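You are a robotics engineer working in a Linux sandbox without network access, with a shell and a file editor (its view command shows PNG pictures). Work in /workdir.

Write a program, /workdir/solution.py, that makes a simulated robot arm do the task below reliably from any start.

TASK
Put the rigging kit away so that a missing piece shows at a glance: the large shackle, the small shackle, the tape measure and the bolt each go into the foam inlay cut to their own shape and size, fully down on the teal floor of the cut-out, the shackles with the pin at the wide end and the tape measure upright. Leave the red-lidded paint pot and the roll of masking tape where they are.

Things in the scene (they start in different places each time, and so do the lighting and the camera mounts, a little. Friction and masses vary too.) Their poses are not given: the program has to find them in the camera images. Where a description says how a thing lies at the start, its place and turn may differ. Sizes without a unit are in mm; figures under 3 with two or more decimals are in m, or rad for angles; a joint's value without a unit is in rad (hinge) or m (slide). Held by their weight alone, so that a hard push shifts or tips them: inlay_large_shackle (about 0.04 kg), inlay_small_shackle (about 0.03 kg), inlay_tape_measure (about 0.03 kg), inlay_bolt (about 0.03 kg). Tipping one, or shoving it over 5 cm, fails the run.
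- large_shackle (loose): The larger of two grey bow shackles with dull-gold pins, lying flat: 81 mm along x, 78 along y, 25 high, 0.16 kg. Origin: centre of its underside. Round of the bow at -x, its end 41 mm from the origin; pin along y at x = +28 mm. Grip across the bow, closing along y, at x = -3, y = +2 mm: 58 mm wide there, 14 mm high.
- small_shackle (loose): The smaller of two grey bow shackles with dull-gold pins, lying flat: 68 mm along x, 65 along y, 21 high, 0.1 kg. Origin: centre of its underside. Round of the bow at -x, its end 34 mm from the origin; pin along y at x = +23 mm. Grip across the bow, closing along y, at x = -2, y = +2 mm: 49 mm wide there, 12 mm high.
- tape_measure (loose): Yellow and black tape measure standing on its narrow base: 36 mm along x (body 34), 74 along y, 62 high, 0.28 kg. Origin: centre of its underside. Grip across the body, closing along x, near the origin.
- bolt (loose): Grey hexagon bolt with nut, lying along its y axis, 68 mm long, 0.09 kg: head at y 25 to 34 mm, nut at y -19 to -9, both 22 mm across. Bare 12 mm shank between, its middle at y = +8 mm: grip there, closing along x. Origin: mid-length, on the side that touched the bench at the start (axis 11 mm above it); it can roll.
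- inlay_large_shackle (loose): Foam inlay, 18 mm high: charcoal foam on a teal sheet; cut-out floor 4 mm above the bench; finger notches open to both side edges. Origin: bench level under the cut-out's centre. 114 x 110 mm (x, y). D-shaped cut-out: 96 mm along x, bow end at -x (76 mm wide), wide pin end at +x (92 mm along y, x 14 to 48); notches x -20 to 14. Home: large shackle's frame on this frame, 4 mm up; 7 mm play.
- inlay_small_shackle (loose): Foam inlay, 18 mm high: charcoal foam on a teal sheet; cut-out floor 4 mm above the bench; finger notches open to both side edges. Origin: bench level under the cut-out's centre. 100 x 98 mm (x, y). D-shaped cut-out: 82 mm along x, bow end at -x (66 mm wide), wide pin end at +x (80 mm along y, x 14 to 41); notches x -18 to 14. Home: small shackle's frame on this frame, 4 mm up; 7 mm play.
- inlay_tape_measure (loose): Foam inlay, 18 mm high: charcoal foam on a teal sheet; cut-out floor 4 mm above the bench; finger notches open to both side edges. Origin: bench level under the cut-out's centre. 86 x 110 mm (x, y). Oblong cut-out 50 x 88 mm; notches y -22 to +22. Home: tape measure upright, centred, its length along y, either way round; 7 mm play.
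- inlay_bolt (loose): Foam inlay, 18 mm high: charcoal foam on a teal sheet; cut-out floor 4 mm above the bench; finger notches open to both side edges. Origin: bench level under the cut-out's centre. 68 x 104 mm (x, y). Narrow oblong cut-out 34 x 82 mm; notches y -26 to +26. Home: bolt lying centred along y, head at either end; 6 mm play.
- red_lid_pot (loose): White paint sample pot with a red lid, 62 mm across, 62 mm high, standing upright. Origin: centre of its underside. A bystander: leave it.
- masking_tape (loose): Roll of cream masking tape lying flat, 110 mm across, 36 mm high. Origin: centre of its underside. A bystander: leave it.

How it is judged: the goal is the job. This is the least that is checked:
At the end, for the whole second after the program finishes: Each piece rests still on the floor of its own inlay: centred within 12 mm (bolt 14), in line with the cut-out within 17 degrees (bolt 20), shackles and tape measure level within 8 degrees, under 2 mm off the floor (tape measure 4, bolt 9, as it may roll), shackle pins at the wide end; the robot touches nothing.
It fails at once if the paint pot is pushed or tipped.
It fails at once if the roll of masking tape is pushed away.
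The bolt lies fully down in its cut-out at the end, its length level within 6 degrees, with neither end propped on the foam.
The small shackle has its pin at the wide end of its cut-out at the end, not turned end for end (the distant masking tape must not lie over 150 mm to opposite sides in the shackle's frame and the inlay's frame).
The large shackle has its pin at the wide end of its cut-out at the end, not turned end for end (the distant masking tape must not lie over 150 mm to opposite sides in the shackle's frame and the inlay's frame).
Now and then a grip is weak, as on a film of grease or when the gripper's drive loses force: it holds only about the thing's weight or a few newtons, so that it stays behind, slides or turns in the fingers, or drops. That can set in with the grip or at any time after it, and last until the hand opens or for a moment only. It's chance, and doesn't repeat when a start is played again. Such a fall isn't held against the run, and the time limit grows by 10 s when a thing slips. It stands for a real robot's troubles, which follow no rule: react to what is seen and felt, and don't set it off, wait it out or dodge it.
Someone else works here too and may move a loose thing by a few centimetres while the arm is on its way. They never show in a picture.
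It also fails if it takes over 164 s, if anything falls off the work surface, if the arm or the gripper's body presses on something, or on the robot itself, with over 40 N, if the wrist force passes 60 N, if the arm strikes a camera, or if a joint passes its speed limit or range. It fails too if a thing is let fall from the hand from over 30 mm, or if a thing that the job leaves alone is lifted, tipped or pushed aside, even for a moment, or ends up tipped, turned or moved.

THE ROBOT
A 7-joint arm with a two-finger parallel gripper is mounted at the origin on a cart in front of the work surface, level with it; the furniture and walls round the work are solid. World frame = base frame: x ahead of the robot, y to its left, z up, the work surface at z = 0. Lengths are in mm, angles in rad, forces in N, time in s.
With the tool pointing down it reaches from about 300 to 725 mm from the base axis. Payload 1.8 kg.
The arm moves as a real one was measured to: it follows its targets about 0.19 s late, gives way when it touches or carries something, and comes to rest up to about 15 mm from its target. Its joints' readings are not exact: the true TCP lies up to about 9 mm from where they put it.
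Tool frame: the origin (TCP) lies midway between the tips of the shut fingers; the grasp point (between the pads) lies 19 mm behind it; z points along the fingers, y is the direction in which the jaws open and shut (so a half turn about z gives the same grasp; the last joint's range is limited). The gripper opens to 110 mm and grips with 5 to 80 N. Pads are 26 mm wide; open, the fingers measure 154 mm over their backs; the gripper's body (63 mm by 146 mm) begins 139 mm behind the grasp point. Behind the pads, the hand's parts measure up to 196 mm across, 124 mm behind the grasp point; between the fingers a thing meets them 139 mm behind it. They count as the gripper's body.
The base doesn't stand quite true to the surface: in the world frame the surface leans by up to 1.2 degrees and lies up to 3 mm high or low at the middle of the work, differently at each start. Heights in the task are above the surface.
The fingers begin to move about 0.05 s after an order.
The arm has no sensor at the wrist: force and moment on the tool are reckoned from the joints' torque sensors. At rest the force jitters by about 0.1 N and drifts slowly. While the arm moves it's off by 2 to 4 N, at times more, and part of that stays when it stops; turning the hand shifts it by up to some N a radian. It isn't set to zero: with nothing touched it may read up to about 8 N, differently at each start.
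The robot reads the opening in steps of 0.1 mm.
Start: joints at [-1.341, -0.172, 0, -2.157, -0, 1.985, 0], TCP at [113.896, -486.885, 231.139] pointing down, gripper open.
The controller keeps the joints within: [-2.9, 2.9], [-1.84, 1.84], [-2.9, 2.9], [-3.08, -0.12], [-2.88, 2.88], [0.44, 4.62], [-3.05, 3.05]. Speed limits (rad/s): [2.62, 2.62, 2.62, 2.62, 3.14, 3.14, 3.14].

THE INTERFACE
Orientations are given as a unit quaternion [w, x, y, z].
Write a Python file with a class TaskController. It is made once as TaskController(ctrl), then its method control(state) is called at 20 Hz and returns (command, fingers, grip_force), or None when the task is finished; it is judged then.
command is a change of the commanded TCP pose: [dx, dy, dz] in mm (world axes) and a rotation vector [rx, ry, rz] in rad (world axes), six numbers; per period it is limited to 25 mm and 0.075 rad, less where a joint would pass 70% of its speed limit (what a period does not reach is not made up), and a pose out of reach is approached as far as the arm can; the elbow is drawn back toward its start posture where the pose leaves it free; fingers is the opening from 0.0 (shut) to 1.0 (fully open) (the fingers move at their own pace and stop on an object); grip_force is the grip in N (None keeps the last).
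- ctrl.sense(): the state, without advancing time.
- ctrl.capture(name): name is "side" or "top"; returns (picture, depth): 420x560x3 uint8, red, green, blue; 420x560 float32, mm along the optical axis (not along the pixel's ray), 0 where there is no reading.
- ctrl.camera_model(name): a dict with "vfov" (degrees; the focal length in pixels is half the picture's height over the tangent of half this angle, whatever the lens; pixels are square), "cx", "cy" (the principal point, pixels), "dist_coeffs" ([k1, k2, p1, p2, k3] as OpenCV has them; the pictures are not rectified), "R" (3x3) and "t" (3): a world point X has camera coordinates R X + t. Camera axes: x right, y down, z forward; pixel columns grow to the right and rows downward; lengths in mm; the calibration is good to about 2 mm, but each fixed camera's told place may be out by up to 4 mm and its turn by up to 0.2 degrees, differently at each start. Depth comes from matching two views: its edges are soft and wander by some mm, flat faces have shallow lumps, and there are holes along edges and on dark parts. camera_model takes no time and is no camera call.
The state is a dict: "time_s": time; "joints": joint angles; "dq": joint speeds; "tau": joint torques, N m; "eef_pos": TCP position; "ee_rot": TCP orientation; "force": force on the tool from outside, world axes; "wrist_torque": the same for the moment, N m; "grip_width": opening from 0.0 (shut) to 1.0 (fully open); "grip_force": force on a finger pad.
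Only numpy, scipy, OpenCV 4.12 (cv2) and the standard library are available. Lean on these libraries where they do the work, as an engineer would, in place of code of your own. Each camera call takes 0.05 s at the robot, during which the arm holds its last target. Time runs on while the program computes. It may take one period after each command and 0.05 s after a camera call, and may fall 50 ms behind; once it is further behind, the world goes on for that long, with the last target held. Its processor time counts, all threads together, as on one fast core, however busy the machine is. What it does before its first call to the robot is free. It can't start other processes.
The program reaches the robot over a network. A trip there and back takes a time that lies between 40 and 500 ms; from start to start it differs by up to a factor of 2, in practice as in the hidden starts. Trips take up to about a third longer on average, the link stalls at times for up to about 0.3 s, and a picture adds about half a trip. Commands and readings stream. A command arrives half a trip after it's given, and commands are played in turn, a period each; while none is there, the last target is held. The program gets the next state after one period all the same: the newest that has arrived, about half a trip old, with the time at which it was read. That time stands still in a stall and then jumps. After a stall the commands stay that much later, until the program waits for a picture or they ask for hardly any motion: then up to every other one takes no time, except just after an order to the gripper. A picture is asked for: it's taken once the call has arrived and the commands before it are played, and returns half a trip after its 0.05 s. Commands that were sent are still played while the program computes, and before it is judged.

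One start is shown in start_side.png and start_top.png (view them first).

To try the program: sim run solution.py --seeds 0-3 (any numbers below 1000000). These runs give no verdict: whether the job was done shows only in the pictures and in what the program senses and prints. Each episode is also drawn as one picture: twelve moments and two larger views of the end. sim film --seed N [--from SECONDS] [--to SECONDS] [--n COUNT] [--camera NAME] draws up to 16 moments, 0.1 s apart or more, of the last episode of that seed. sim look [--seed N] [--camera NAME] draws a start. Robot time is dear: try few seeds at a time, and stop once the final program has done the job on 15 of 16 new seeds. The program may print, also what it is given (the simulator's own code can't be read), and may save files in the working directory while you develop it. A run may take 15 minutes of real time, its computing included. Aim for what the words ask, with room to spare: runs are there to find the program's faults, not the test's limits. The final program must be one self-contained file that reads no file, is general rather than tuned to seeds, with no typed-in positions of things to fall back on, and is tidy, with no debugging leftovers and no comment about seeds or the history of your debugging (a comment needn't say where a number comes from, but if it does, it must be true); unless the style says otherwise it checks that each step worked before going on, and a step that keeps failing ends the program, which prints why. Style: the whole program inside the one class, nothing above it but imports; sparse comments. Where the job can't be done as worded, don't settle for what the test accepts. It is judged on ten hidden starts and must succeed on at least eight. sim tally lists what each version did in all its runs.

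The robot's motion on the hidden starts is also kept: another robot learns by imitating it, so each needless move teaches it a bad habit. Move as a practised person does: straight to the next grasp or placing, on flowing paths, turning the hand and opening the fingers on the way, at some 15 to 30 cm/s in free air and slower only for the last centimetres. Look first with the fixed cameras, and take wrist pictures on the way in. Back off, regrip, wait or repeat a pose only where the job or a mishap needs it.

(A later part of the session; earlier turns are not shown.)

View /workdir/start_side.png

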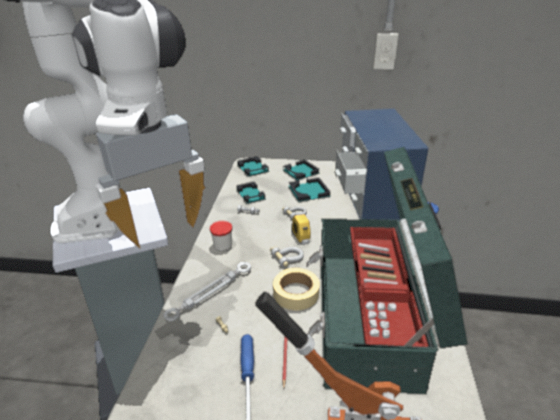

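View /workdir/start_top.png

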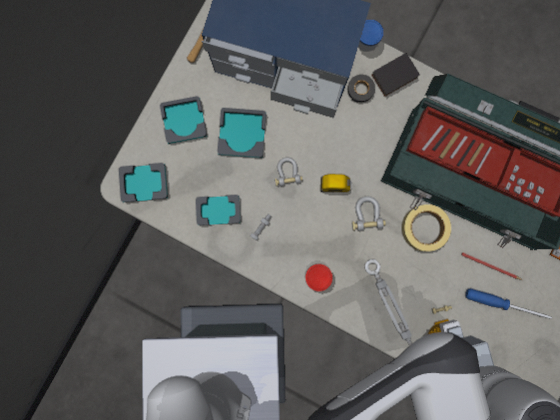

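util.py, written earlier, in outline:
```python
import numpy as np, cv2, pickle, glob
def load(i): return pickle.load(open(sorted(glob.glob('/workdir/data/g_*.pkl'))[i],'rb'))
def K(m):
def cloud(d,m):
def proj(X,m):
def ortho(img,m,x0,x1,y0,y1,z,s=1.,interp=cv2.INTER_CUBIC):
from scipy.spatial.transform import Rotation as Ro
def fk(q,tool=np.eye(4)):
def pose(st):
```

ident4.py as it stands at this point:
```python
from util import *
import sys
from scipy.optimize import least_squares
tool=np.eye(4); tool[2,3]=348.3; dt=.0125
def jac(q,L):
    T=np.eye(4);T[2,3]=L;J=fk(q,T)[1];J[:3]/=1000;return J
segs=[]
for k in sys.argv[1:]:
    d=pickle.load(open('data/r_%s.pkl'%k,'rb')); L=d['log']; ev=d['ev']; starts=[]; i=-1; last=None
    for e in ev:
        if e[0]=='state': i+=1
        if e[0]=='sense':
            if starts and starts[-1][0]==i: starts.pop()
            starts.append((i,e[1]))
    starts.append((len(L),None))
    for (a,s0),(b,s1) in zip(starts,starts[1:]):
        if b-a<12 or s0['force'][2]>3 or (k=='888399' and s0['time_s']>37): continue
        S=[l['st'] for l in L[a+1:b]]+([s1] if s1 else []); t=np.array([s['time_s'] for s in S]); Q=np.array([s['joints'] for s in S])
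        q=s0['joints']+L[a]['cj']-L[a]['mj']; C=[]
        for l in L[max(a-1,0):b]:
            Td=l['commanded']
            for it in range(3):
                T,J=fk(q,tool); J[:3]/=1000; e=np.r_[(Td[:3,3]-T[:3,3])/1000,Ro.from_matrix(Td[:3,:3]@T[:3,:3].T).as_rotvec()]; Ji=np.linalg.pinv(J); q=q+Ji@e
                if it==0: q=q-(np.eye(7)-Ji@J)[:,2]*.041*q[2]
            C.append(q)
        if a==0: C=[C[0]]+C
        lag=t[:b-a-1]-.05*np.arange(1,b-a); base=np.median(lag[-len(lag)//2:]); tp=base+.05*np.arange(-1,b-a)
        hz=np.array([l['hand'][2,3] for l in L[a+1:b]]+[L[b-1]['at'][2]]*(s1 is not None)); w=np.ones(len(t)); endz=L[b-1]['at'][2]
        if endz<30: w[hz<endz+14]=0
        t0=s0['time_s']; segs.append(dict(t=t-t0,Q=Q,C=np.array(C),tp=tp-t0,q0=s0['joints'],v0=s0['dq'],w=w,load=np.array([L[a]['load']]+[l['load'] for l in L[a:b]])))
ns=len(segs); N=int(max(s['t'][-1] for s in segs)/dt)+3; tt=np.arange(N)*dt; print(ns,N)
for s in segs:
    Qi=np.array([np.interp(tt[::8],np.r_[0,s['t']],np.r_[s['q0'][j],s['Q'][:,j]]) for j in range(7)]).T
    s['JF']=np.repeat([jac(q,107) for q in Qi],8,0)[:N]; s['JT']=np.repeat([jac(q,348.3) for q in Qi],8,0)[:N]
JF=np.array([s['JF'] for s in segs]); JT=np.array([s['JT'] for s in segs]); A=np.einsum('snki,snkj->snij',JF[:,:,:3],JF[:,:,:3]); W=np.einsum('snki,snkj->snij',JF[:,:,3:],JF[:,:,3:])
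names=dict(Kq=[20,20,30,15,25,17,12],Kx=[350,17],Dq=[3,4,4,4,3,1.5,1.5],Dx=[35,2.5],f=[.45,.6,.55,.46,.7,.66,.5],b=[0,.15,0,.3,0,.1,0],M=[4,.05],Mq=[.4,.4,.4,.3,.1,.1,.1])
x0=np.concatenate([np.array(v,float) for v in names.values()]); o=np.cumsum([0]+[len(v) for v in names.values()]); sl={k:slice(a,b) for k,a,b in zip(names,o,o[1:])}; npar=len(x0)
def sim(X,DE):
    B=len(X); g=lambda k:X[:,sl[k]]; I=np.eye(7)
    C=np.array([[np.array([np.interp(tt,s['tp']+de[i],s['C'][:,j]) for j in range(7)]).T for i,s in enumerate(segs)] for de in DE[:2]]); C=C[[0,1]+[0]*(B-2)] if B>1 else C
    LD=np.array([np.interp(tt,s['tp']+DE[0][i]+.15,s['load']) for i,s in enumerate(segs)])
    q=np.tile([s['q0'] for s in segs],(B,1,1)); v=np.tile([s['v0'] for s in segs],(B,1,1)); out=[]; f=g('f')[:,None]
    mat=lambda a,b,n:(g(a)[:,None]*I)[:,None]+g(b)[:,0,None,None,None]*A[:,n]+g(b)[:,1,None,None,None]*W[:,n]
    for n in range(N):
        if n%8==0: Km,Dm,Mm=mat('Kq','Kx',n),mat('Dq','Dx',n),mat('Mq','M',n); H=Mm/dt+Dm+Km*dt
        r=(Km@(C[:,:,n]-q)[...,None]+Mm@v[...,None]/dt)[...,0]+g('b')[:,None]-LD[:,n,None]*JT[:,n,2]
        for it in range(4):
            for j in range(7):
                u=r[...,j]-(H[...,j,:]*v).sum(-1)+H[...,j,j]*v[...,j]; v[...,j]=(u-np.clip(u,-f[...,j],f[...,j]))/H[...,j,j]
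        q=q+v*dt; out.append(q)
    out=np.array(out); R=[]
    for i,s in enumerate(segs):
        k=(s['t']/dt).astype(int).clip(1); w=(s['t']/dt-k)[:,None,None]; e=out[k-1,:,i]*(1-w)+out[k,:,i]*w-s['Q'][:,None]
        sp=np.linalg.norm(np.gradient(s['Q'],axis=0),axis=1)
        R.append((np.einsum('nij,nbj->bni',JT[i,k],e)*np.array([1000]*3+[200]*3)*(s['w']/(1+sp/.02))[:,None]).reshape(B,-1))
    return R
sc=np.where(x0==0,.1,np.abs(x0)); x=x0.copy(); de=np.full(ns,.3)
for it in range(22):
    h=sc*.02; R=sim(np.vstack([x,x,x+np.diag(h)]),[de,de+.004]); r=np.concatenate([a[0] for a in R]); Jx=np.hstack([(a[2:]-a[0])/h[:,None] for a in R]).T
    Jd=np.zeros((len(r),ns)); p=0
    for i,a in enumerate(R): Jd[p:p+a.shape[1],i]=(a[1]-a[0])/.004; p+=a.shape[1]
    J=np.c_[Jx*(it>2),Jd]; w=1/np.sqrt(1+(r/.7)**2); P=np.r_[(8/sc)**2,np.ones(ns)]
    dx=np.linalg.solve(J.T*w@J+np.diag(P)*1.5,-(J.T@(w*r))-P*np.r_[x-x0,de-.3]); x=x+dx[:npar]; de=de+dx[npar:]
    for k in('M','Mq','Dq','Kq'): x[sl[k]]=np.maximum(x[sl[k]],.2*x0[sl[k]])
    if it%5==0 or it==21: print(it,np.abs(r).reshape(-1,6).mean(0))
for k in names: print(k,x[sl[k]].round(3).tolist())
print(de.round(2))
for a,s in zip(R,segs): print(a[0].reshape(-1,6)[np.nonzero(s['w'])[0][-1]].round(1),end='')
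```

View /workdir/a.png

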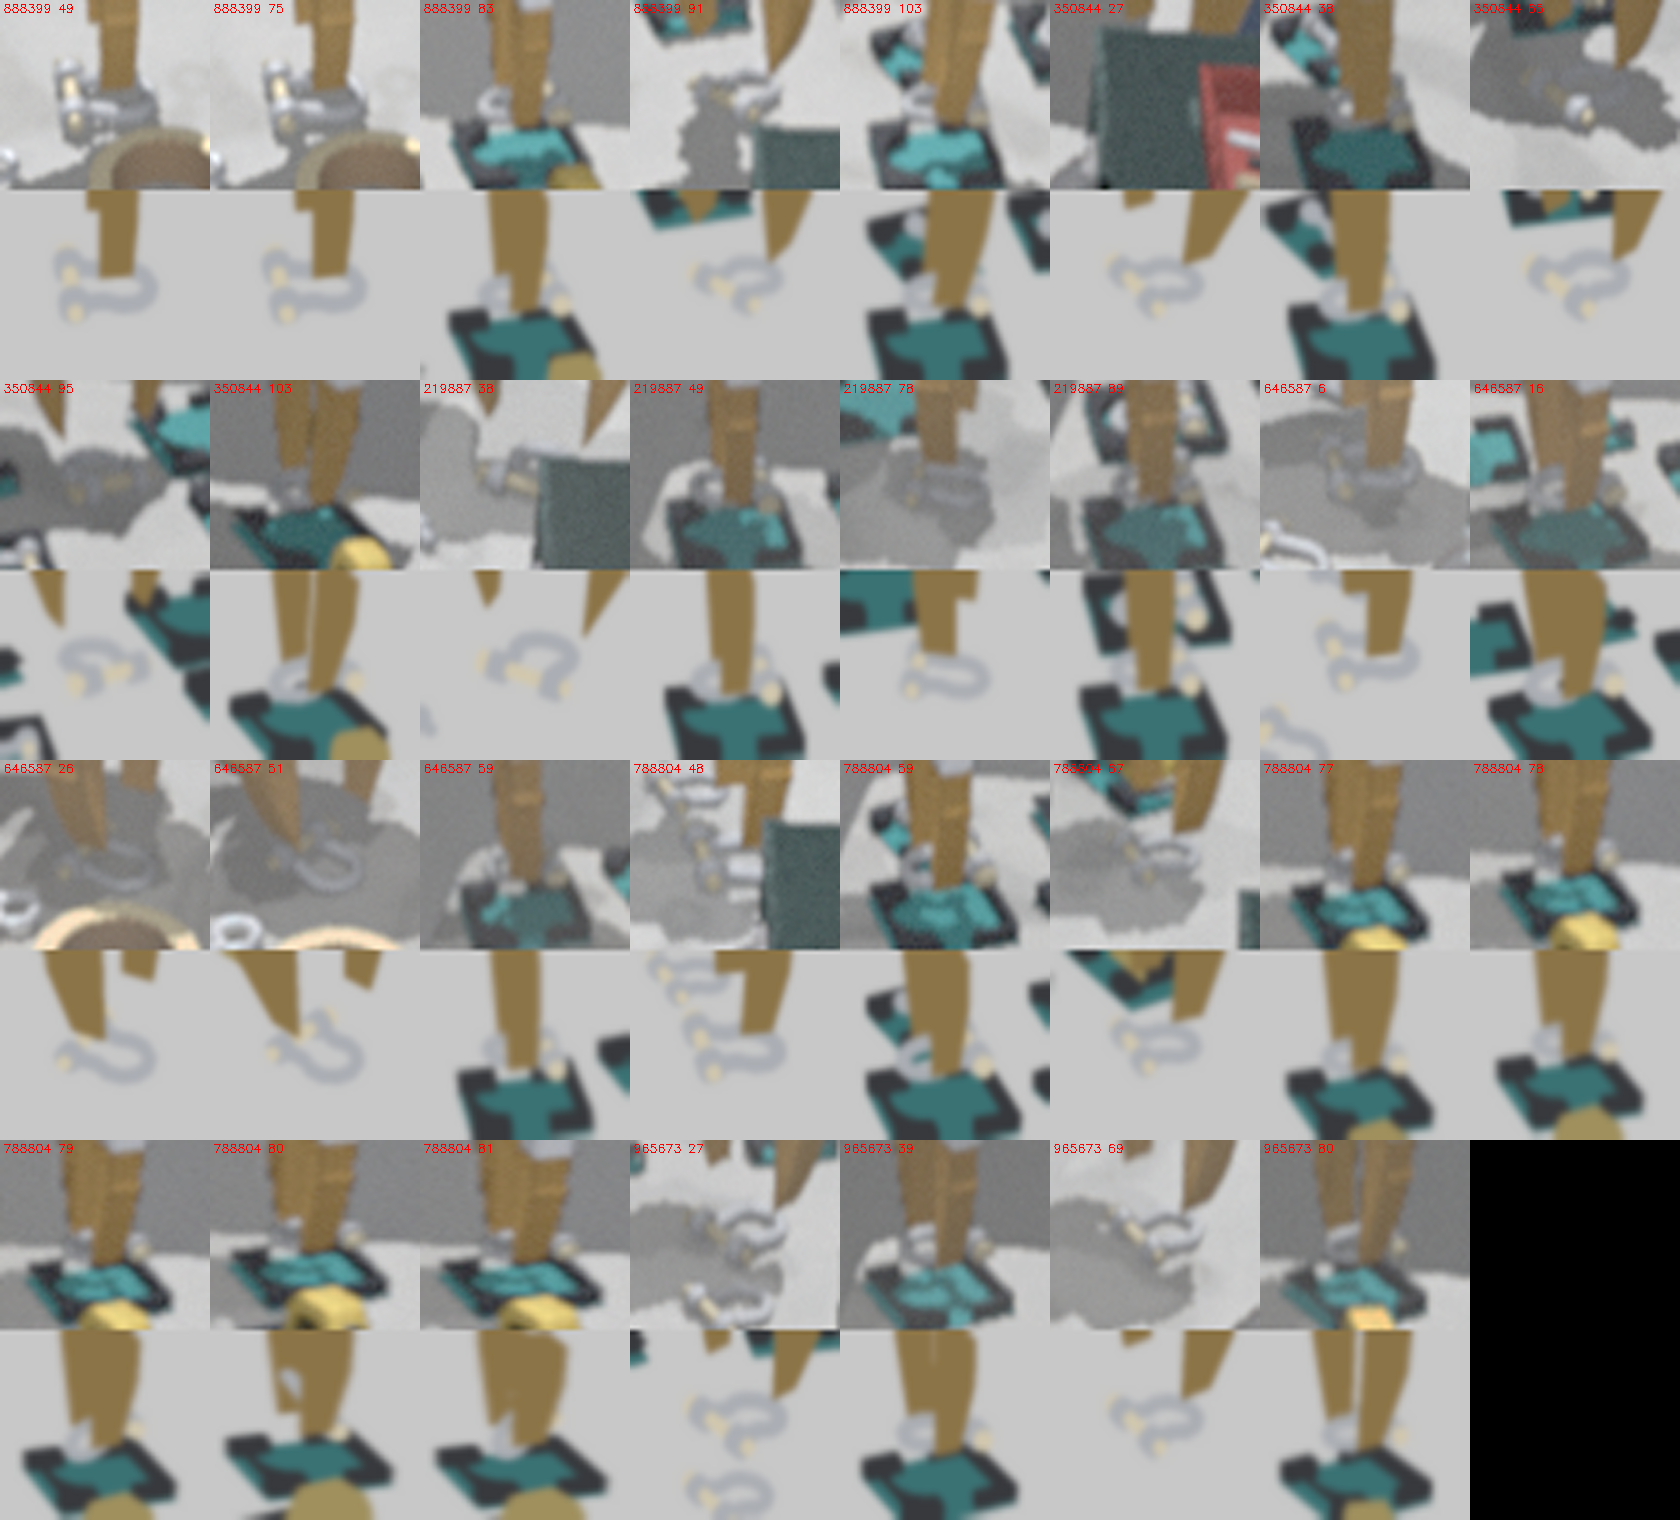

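```bash
cd /workdir; export OMP_NUM_THREADS=1; sed -i "s/ or (k=='888399' and s0\['time_s'\]>37)//; s/s0\['force'\]\[2\]>3/s0['grip_force']>36/; s/if endz<30: w\[hz<endz+14\]=0/if endz<30 and (L[b-1]['load']>.1 or (s1 and s1['grip_force']>.05)): w[hz<endz+8]=0/; s/Kq=\[20,20,30,15,25,17,12\]/Kq=[20,15,35,18,25,17,12]/; s/f=\[.45,.6,.55,.46,.7,.66,.5\]/f=[.5,.9,.52,.65,.73,.64,.42]/; s/range(22)/range(12)/" ident4.py; (python3 ident4.py 350844 556183 788804 965673 > o4.txt &) ; python3 - <<'E'
from util import *
for k,a,b in (('888399',25.3,26.7),('350844',31.8,34.7),('965673',14.4,15.6),('219887',22.1,23.6)):
    print(k)
    for l in pickle.load(open('data/r_%s.pkl'%k,'rb'))['log']:
        s=l['st']
        if a<=s['time_s']<=b: print(' %.2f cmd %.0f w %.1f f %.1f z %.1f'%(s['time_s'],l['cmd'][1]*110,s['grip_width']*110,s['grip_force'],l['hand'][2,3]),end=';')
    print()
E
sleep 100; cat o4.txt
```

```text
888399
 25.33 cmd 69 w 80.0 f 0.0 z 1.5; 25.38 cmd 63 w 80.0 f 0.0 z 1.4; 25.43 cmd 58 w 80.0 f 0.0 z 1.3; 25.48 cmd 52 w 80.0 f 0.1 z 1.2; 25.54 cmd 0 w 80.0 f 0.1 z 1.2; 25.59 cmd 0 w 78.0 f 0.1 z 1.2; 25.64 cmd 0 w 74.2 f 0.1 z 1.3; 25.69 cmd 0 w 69.4 f 0.0 z 1.3; 25.74 cmd 0 w 64.8 f 0.0 z 1.3; 25.79 cmd 0 w 59.5 f 0.4 z 1.4; 25.82 cmd 0 w 55.8 f 1.2 z 1.4; 25.88 cmd 0 w 50.0 f 35.0 z 1.3; 25.94 cmd 0 w 49.8 f 34.9 z 1.3; 25.99 cmd 0 w 49.8 f 34.9 z 1.3; 26.04 cmd 0 w 52.3 f 11.4 z 1.5; 26.08 cmd 0 w 53.4 f 7.1 z 2.3; 26.13 cmd 0 w 53.5 f 6.5 z 4.6; 26.20 cmd 0 w 52.1 f 6.1 z 10.5; 26.23 cmd 0 w 48.1 f 3.9 z 13.7; 26.26 cmd 0 w 25.9 f 0.0 z 19.1; 26.31 cmd 0 w 9.0 f 0.0 z 28.0; 26.37 cmd 0 w 2.7 f 0.0 z 38.2; 26.37 cmd 0 w 2.7 f 0.0 z 38.2; 26.37 cmd 0 w 2.7 f 0.0 z 38.2; 26.53 cmd 0 w 0.4 f 0.0 z 64.0; 26.57 cmd 0 w 0.4 f 0.0 z 68.5; 26.62 cmd 0 w 0.4 f 0.0 z 72.6; 26.69 cmd 0 w 0.4 f 0.0 z 76.2;
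350844
 31.89 cmd 69 w 80.0 f 0.0 z 0.1; 31.95 cmd 63 w 80.0 f 0.0 z 0.1; 32.00 cmd 58 w 80.0 f 0.0 z 0.0; 32.04 cmd 52 w 80.0 f 0.0 z -0.0; 32.07 cmd 0 w 80.0 f 0.0 z -0.0; 32.12 cmd 0 w 76.5 f 0.0 z -0.1; 32.19 cmd 0 w 69.4 f 0.0 z -0.1; 32.23 cmd 0 w 65.2 f 0.0 z -0.1; 32.30 cmd 0 w 58.1 f 0.2 z -0.1; 32.34 cmd 0 w 54.0 f 12.1 z -0.1; 32.40 cmd 0 w 52.8 f 35.3 z -0.1; 32.45 cmd 0 w 52.8 f 35.3 z -0.1; 32.50 cmd 0 w 52.8 f 35.3 z -0.1; 32.55 cmd 0 w 52.8 f 35.3 z 0.3; 32.59 cmd 0 w 52.8 f 35.4 z 1.4; 32.65 cmd 0 w 52.8 f 35.3 z 4.9; 32.70 cmd 0 w 52.8 f 35.3 z 9.7; 32.76 cmd 0 w 52.8 f 35.3 z 17.7; 32.81 cmd 0 w 52.8 f 35.3 z 26.0; 32.83 cmd 0 w 52.8 f 35.3 z 30.5; 32.90 cmd 0 w 52.8 f 35.3 z 43.1; 32.95 cmd 0 w 52.8 f 35.3 z 52.1; 33.00 cmd 0 w 52.8 f 35.3 z 60.1; 33.03 cmd 0 w 52.8 f 35.3 z 64.4; 33.10 cmd 0 w 52.8 f 35.3 z 70.8; 33.16 cmd 0 w 52.8 f 35.3 z 73.6; 33.20 cmd 0 w 52.8 f 35.3 z 74.3; 33.25 cmd 0 w 52.8 f 35.3 z 74.2; 33.30 cmd 0 w 52.8 f 35.3 z 73.6; 33.33 cmd 0 w 52.8 f 35.3 z 73.3; 33.38 cmd 0 w 52.8 f 35.3 z 72.5; 33.44 cmd 0 w 52.8 f 35.3 z 71.8; 33.49 cmd 0 w 52.8 f 35.3 z 71.3; 33.53 cmd 0 w 52.8 f 35.3 z 71.0; 33.60 cmd 0 w 52.8 f 35.3 z 70.7; 33.65 cmd 0 w 52.8 f 35.3 z 70.6; 33.70 cmd 0 w 52.8 f 35.3 z 70.5; 33.75 cmd 0 w 52.8 f 35.3 z 70.5; 33.80 cmd 0 w 52.8 f 35.3 z 70.5; 33.84 cmd 0 w 52.8 f 35.3 z 70.6; 33.90 cmd 0 w 52.8 f 35.3 z 70.6; 33.95 cmd 0 w 52.8 f 35.3 z 70.7; 34.00 cmd 0 w 52.8 f 35.3 z 70.7; 34.05 cmd 0 w 52.8 f 35.3 z 70.8; 34.08 cmd 0 w 52.8 f 35.3 z 70.7; 34.12 cmd 0 w 50.9 f 22.2 z 70.8; 34.17 cmd 0 w 51.2 f 15.5 z 71.0; 34.24 cmd 0 w 14.7 f 0.0 z 71.8; 34.27 cmd 0 w 7.4 f 0.0 z 72.3; 34.34 cmd 0 w 1.8 f 0.0 z 73.3; 34.38 cmd 0 w 0.9 f 0.0 z 73.7; 34.42 cmd 0 w 0.4 f 0.0 z 74.3; 34.48 cmd 0 w 0.4 f 0.0 z 74.6; 34.55 cmd 0 w 0.4 f 0.0 z 74.9; 34.58 cmd 0 w 0.4 f 0.0 z 74.9; 34.64 cmd 0 w 0.4 f 0.0 z 74.3; 34.69 cmd 0 w 0.4 f 0.0 z 73.5;
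965673
 14.44 cmd 69 w 80.0 f 0.0 z 0.9; 14.49 cmd 63 w 80.0 f 0.1 z 0.9; 14.53 cmd 58 w 80.0 f 0.2 z 0.8; 14.60 cmd 52 w 80.0 f 0.2 z 0.8; 14.65 cmd 0 w 78.7 f 0.2 z 0.9; 14.70 cmd 0 w 74.5 f 0.1 z 0.9; 14.73 cmd 0 w 71.6 f 0.0 z 0.9; 14.79 cmd 0 w 65.2 f 0.0 z 0.9; 14.84 cmd 0 w 59.7 f 0.1 z 0.9; 14.89 cmd 0 w 54.8 f 5.2 z 0.8; 14.95 cmd 0 w 52.8 f 35.1 z 0.8; 14.99 cmd 0 w 52.8 f 35.1 z 0.8; 15.04 cmd 0 w 52.8 f 35.1 z 0.9; 15.09 cmd 0 w 52.8 f 35.1 z 1.0; 15.13 cmd 0 w 52.8 f 35.0 z 1.6; 15.19 cmd 0 w 52.8 f 35.1 z 3.9; 15.24 cmd 0 w 52.8 f 35.1 z 7.7; 15.30 cmd 0 w 52.8 f 35.1 z 14.4; 15.35 cmd 0 w 52.8 f 35.1 z 22.0; 15.38 cmd 0 w 52.8 f 35.1 z 26.2; 15.44 cmd 0 w 52.8 f 35.1 z 38.0; 15.48 cmd 0 w 52.8 f 35.1 z 45.3; 15.53 cmd 0 w 52.8 f 35.1 z 53.0; 15.59 cmd 0 w 52.8 f 35.1 z 60.1;
219887
 22.20 cmd 69 w 80.0 f 0.0 z 0.1; 22.23 cmd 63 w 80.0 f 0.0 z 0.1; 22.28 cmd 58 w 80.0 f 0.0 z 0.1; 22.32 cmd 52 w 80.0 f 0.0 z -0.0; 22.38 cmd 0 w 80.0 f 0.0 z -0.0; 22.46 cmd 0 w 80.0 f 0.0 z -0.1; 22.51 cmd 0 w 76.9 f 0.0 z -0.1; 22.56 cmd 0 w 72.2 f 0.0 z -0.1; 22.58 cmd 0 w 69.5 f 0.0 z -0.1; 22.59 cmd 0 w 68.4 f 0.0 z -0.1; 22.64 cmd 0 w 62.9 f 0.0 z -0.1; 22.74 cmd 0 w 51.0 f 27.7 z -0.1; 22.80 cmd 0 w 49.2 f 35.0 z -0.2; 22.85 cmd 0 w 49.2 f 35.0 z -0.2; 22.88 cmd 0 w 49.2 f 35.0 z -0.2; 22.93 cmd 0 w 49.2 f 35.0 z 0.2; 22.96 cmd 0 w 49.2 f 35.0 z 0.7; 23.00 cmd 0 w 49.2 f 35.0 z 2.2; 23.09 cmd 0 w 49.2 f 35.0 z 9.5; 23.14 cmd 0 w 49.2 f 35.0 z 16.1; 23.20 cmd 0 w 49.2 f 35.0 z 25.6; 23.23 cmd 0 w 49.2 f 35.0 z 31.7; 23.27 cmd 0 w 49.2 f 35.0 z 37.9; 23.32 cmd 0 w 49.2 f 35.0 z 47.0; 23.40 cmd 0 w 49.2 f 35.0 z 59.6; 23.45 cmd 0 w 49.2 f 35.0 z 64.7; 23.50 cmd 0 w 49.2 f 35.0 z 67.9; 23.54 cmd 0 w 49.2 f 35.0 z 69.0; 23.59 cmd 0 w 49.7 f 26.0 z 69.2;
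71 352
0 [0.989 1.544 1.138 0.165 0.191 1.342]
5 [0.45  0.524 0.428 0.135 0.14  0.289]
10 [0.451 0.508 0.428 0.141 0.135 0.278]
Kq [21.088, 15.443, 41.842, 17.001, 23.874, 17.936, 11.198]
Kx [332.559, 15.365]
Dq [3.707, 3.739, 4.826, 3.689, 2.096, 1.581, 1.569]
Dx [35.773, 2.387]
f [0.612, 1.088, 0.736, 0.806, 0.702, 0.656, 0.41]
b [0.079, 0.203, 0.058, 0.234, 0.024, 0.084, -0.006]
M [4.334, 0.04]
Mq [0.284, 0.499, 0.317, 0.192, 0.096, 0.082, 0.072]
[0.29 0.28 0.31 0.27 0.31 0.26 0.44 0.26 0.28 0.29 0.31 0.29 0.3  0.25 0.3  0.29 0.29 0.28 0.3  0.29 0.32 0.3  0.28 0.37 0.3  0.26 0.34 0.29 0.3  0.3  0.29 0.32 0.3  0.26 0.37 0.48 0.3  0.38 0.38
 0.41 0.38 0.39 0.37 0.41 0.41 0.49 0.34 0.42 0.39 0.4  0.36 0.49 0.37 0.41 0.29 0.29 0.31 0.32 0.29 0.28 0.31 0.28 0.37 0.25 0.32 0.26 0.28 0.29 0.32 0.32 0.32]
[-0.8  0.2  0.5  0.1 -0.2 -0.1][-0.9  0.3  0.9  0.4 -0.  -0.3][-0.3 -0.1  0.5 -0.1 -0.1 -0. ][-0.1 -0.1  0.  -0.1 -0.1  0. ][ 0.1 -0.5  0.  -0.1 -0.1  0. ][-0.  -0.4  0.6  0.1  0.  -0. ][-0.2  0.   0.4 -0.  -0.  -0. ][-0.6 -0.2  0.3  0.2 -0.1 -0.1][-0.4  0.4  0.4  0.1 -0.2  0.1][-1.6 -0.1  1.2  0.2  0.1 -0.2][-0.2  0.2  0.2  0.2 -0.1 -0. ][ 0.7 -0.   0.1 -0.2 -0.  -0.2][-0.6 -0.1  1.5 -0.1 -0.3  0.1][-0.7 -0.1  1.3 -0.2 -0.   0. ][-0.3  0.3  0.1  0.2 -0.1  0.2][ 0.2  0.1  0.1  0.  -0.   0.1][ 0.2 -0.   1.3  0.  -0.1 -0.3][-0.4  0.  -0.1 -0.   0.  -0.2][-0.3  1.3  0.4  1.1  0.3 -0.2][ 0.1 -0.1  0.2  0.1  0.1  0.2][-0.4 -0.1  0.1 -0.  -0.1 -0. ][-0.4 -0.2  0.4  0.1  0.1 -0.1][ 0.2 -0.1  0.4 -0.  -0.   0. ][-0.1  0.   0.1  0.1 -0.1 -0. ][-0.3  0.2  1.9 -0.1 -0.3 -0.2][-0.9  0.2  2.  -0.2 -0.  -0.1][-0.4  0.2  0.1  0.1 -0.1  0.2][ 0.2  0.5  0.3  0.  -0.  -0. ][-0.7 -0.8  0.6 -0.3 -0.1 -0. ][ 0.5  0.2  0.5  0.5 -0.4 -0.4][-0.6 -0.1  0.1  0.1 -0.  -0.1][-0.3 -0.2  0.5  0.2  0.1 -0. ][ 0.2 -0.3 -0.1  0.1  0.1  0. ][-0.7 -0.2  1.3  0.3  0.  -0.2][-0.   0.   0.1  0.1 -0.   0. ][ 0.6  0.1  0.2  0.1 -0.   0. ][ 0.5  0.   0.3 -0.1 -0.   0.1][-0.5  0.1  0.5 -0.1 -0.1 -0.1][-0.8 -0.1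  0.7  0.   0.1  0.1][-0.2 -0.   0.1  0.  -0.1  0.1][ 0.3  0.1  0.1  0.1 -0.1 -0.1][-0.   0.   0.1 -0.   0.   0. ][-0.2  0.1  0.1  0.1 -0.  -0.2][-0.2  0.   0.2  0.  -0.1  0. ][-0.2  0.6  0.5  0.2 -0.1  0. ][ 0.  -0.1  0.1 -0.  -0.   0. ][-0.2 -0.2  0.4  0.1  0.1  0. ][ 0.2 -0.  -0.1 -0.   0.  -0. ][-0.4 -0.1  0.3  0.2 -0.1 -0. ][-0.3 -0.   0.  -0.  -0.  -0. ][-1.3 -0.3  0.6 -0.   0.3 -0.1][-0.1  0.1  0.2  0.  -0.   0. ][ 1.2 -1.   0.3 -1.  -0.1  0.3][ 0.3  0.1  0.1 -0.1  0.   0.2][-0.5 -0.   0.5 -0.1 -0.1 -0.1][-0.2 -0.6  1.1 -0.2 -0.  -0.1][-0.4  0.  -0.1  0.1 -0.   0.2][ 0.5  0.1 -0.4  0.2  0.1 -0. ][-0.2 -0.2  1.5  0.  -0.   0.5][ 0.  -0.7  1.4 -0.2 -0.   0.1][-0.8 -0.1  1.  -0.1 -0.2  0. ][-0.4  0.3  0.7  0.3 -0.   0.1][-0.6  0.2  0.3  0.1 -0.1 -0. ][-0.2  0.1  0.5 -0.1 -0.1 -0. ][-0.6  0.2  0.7 -0.  -0.2  0. ][-0.1 -0.   0.1  0.  -0.2 -0. ][-0.3 -0.3  0.7 -0.1 -0.2  0.1][-0.5 -0.2  1.   0.1  0.1 -0.1][-0.5  0.1  0.2  0.1  0.  -0. ][ 0.   0.3  0.1  0.2  0.1 -0. ][-0.   0.1  0.1  0.   0.1 -0. ]
```

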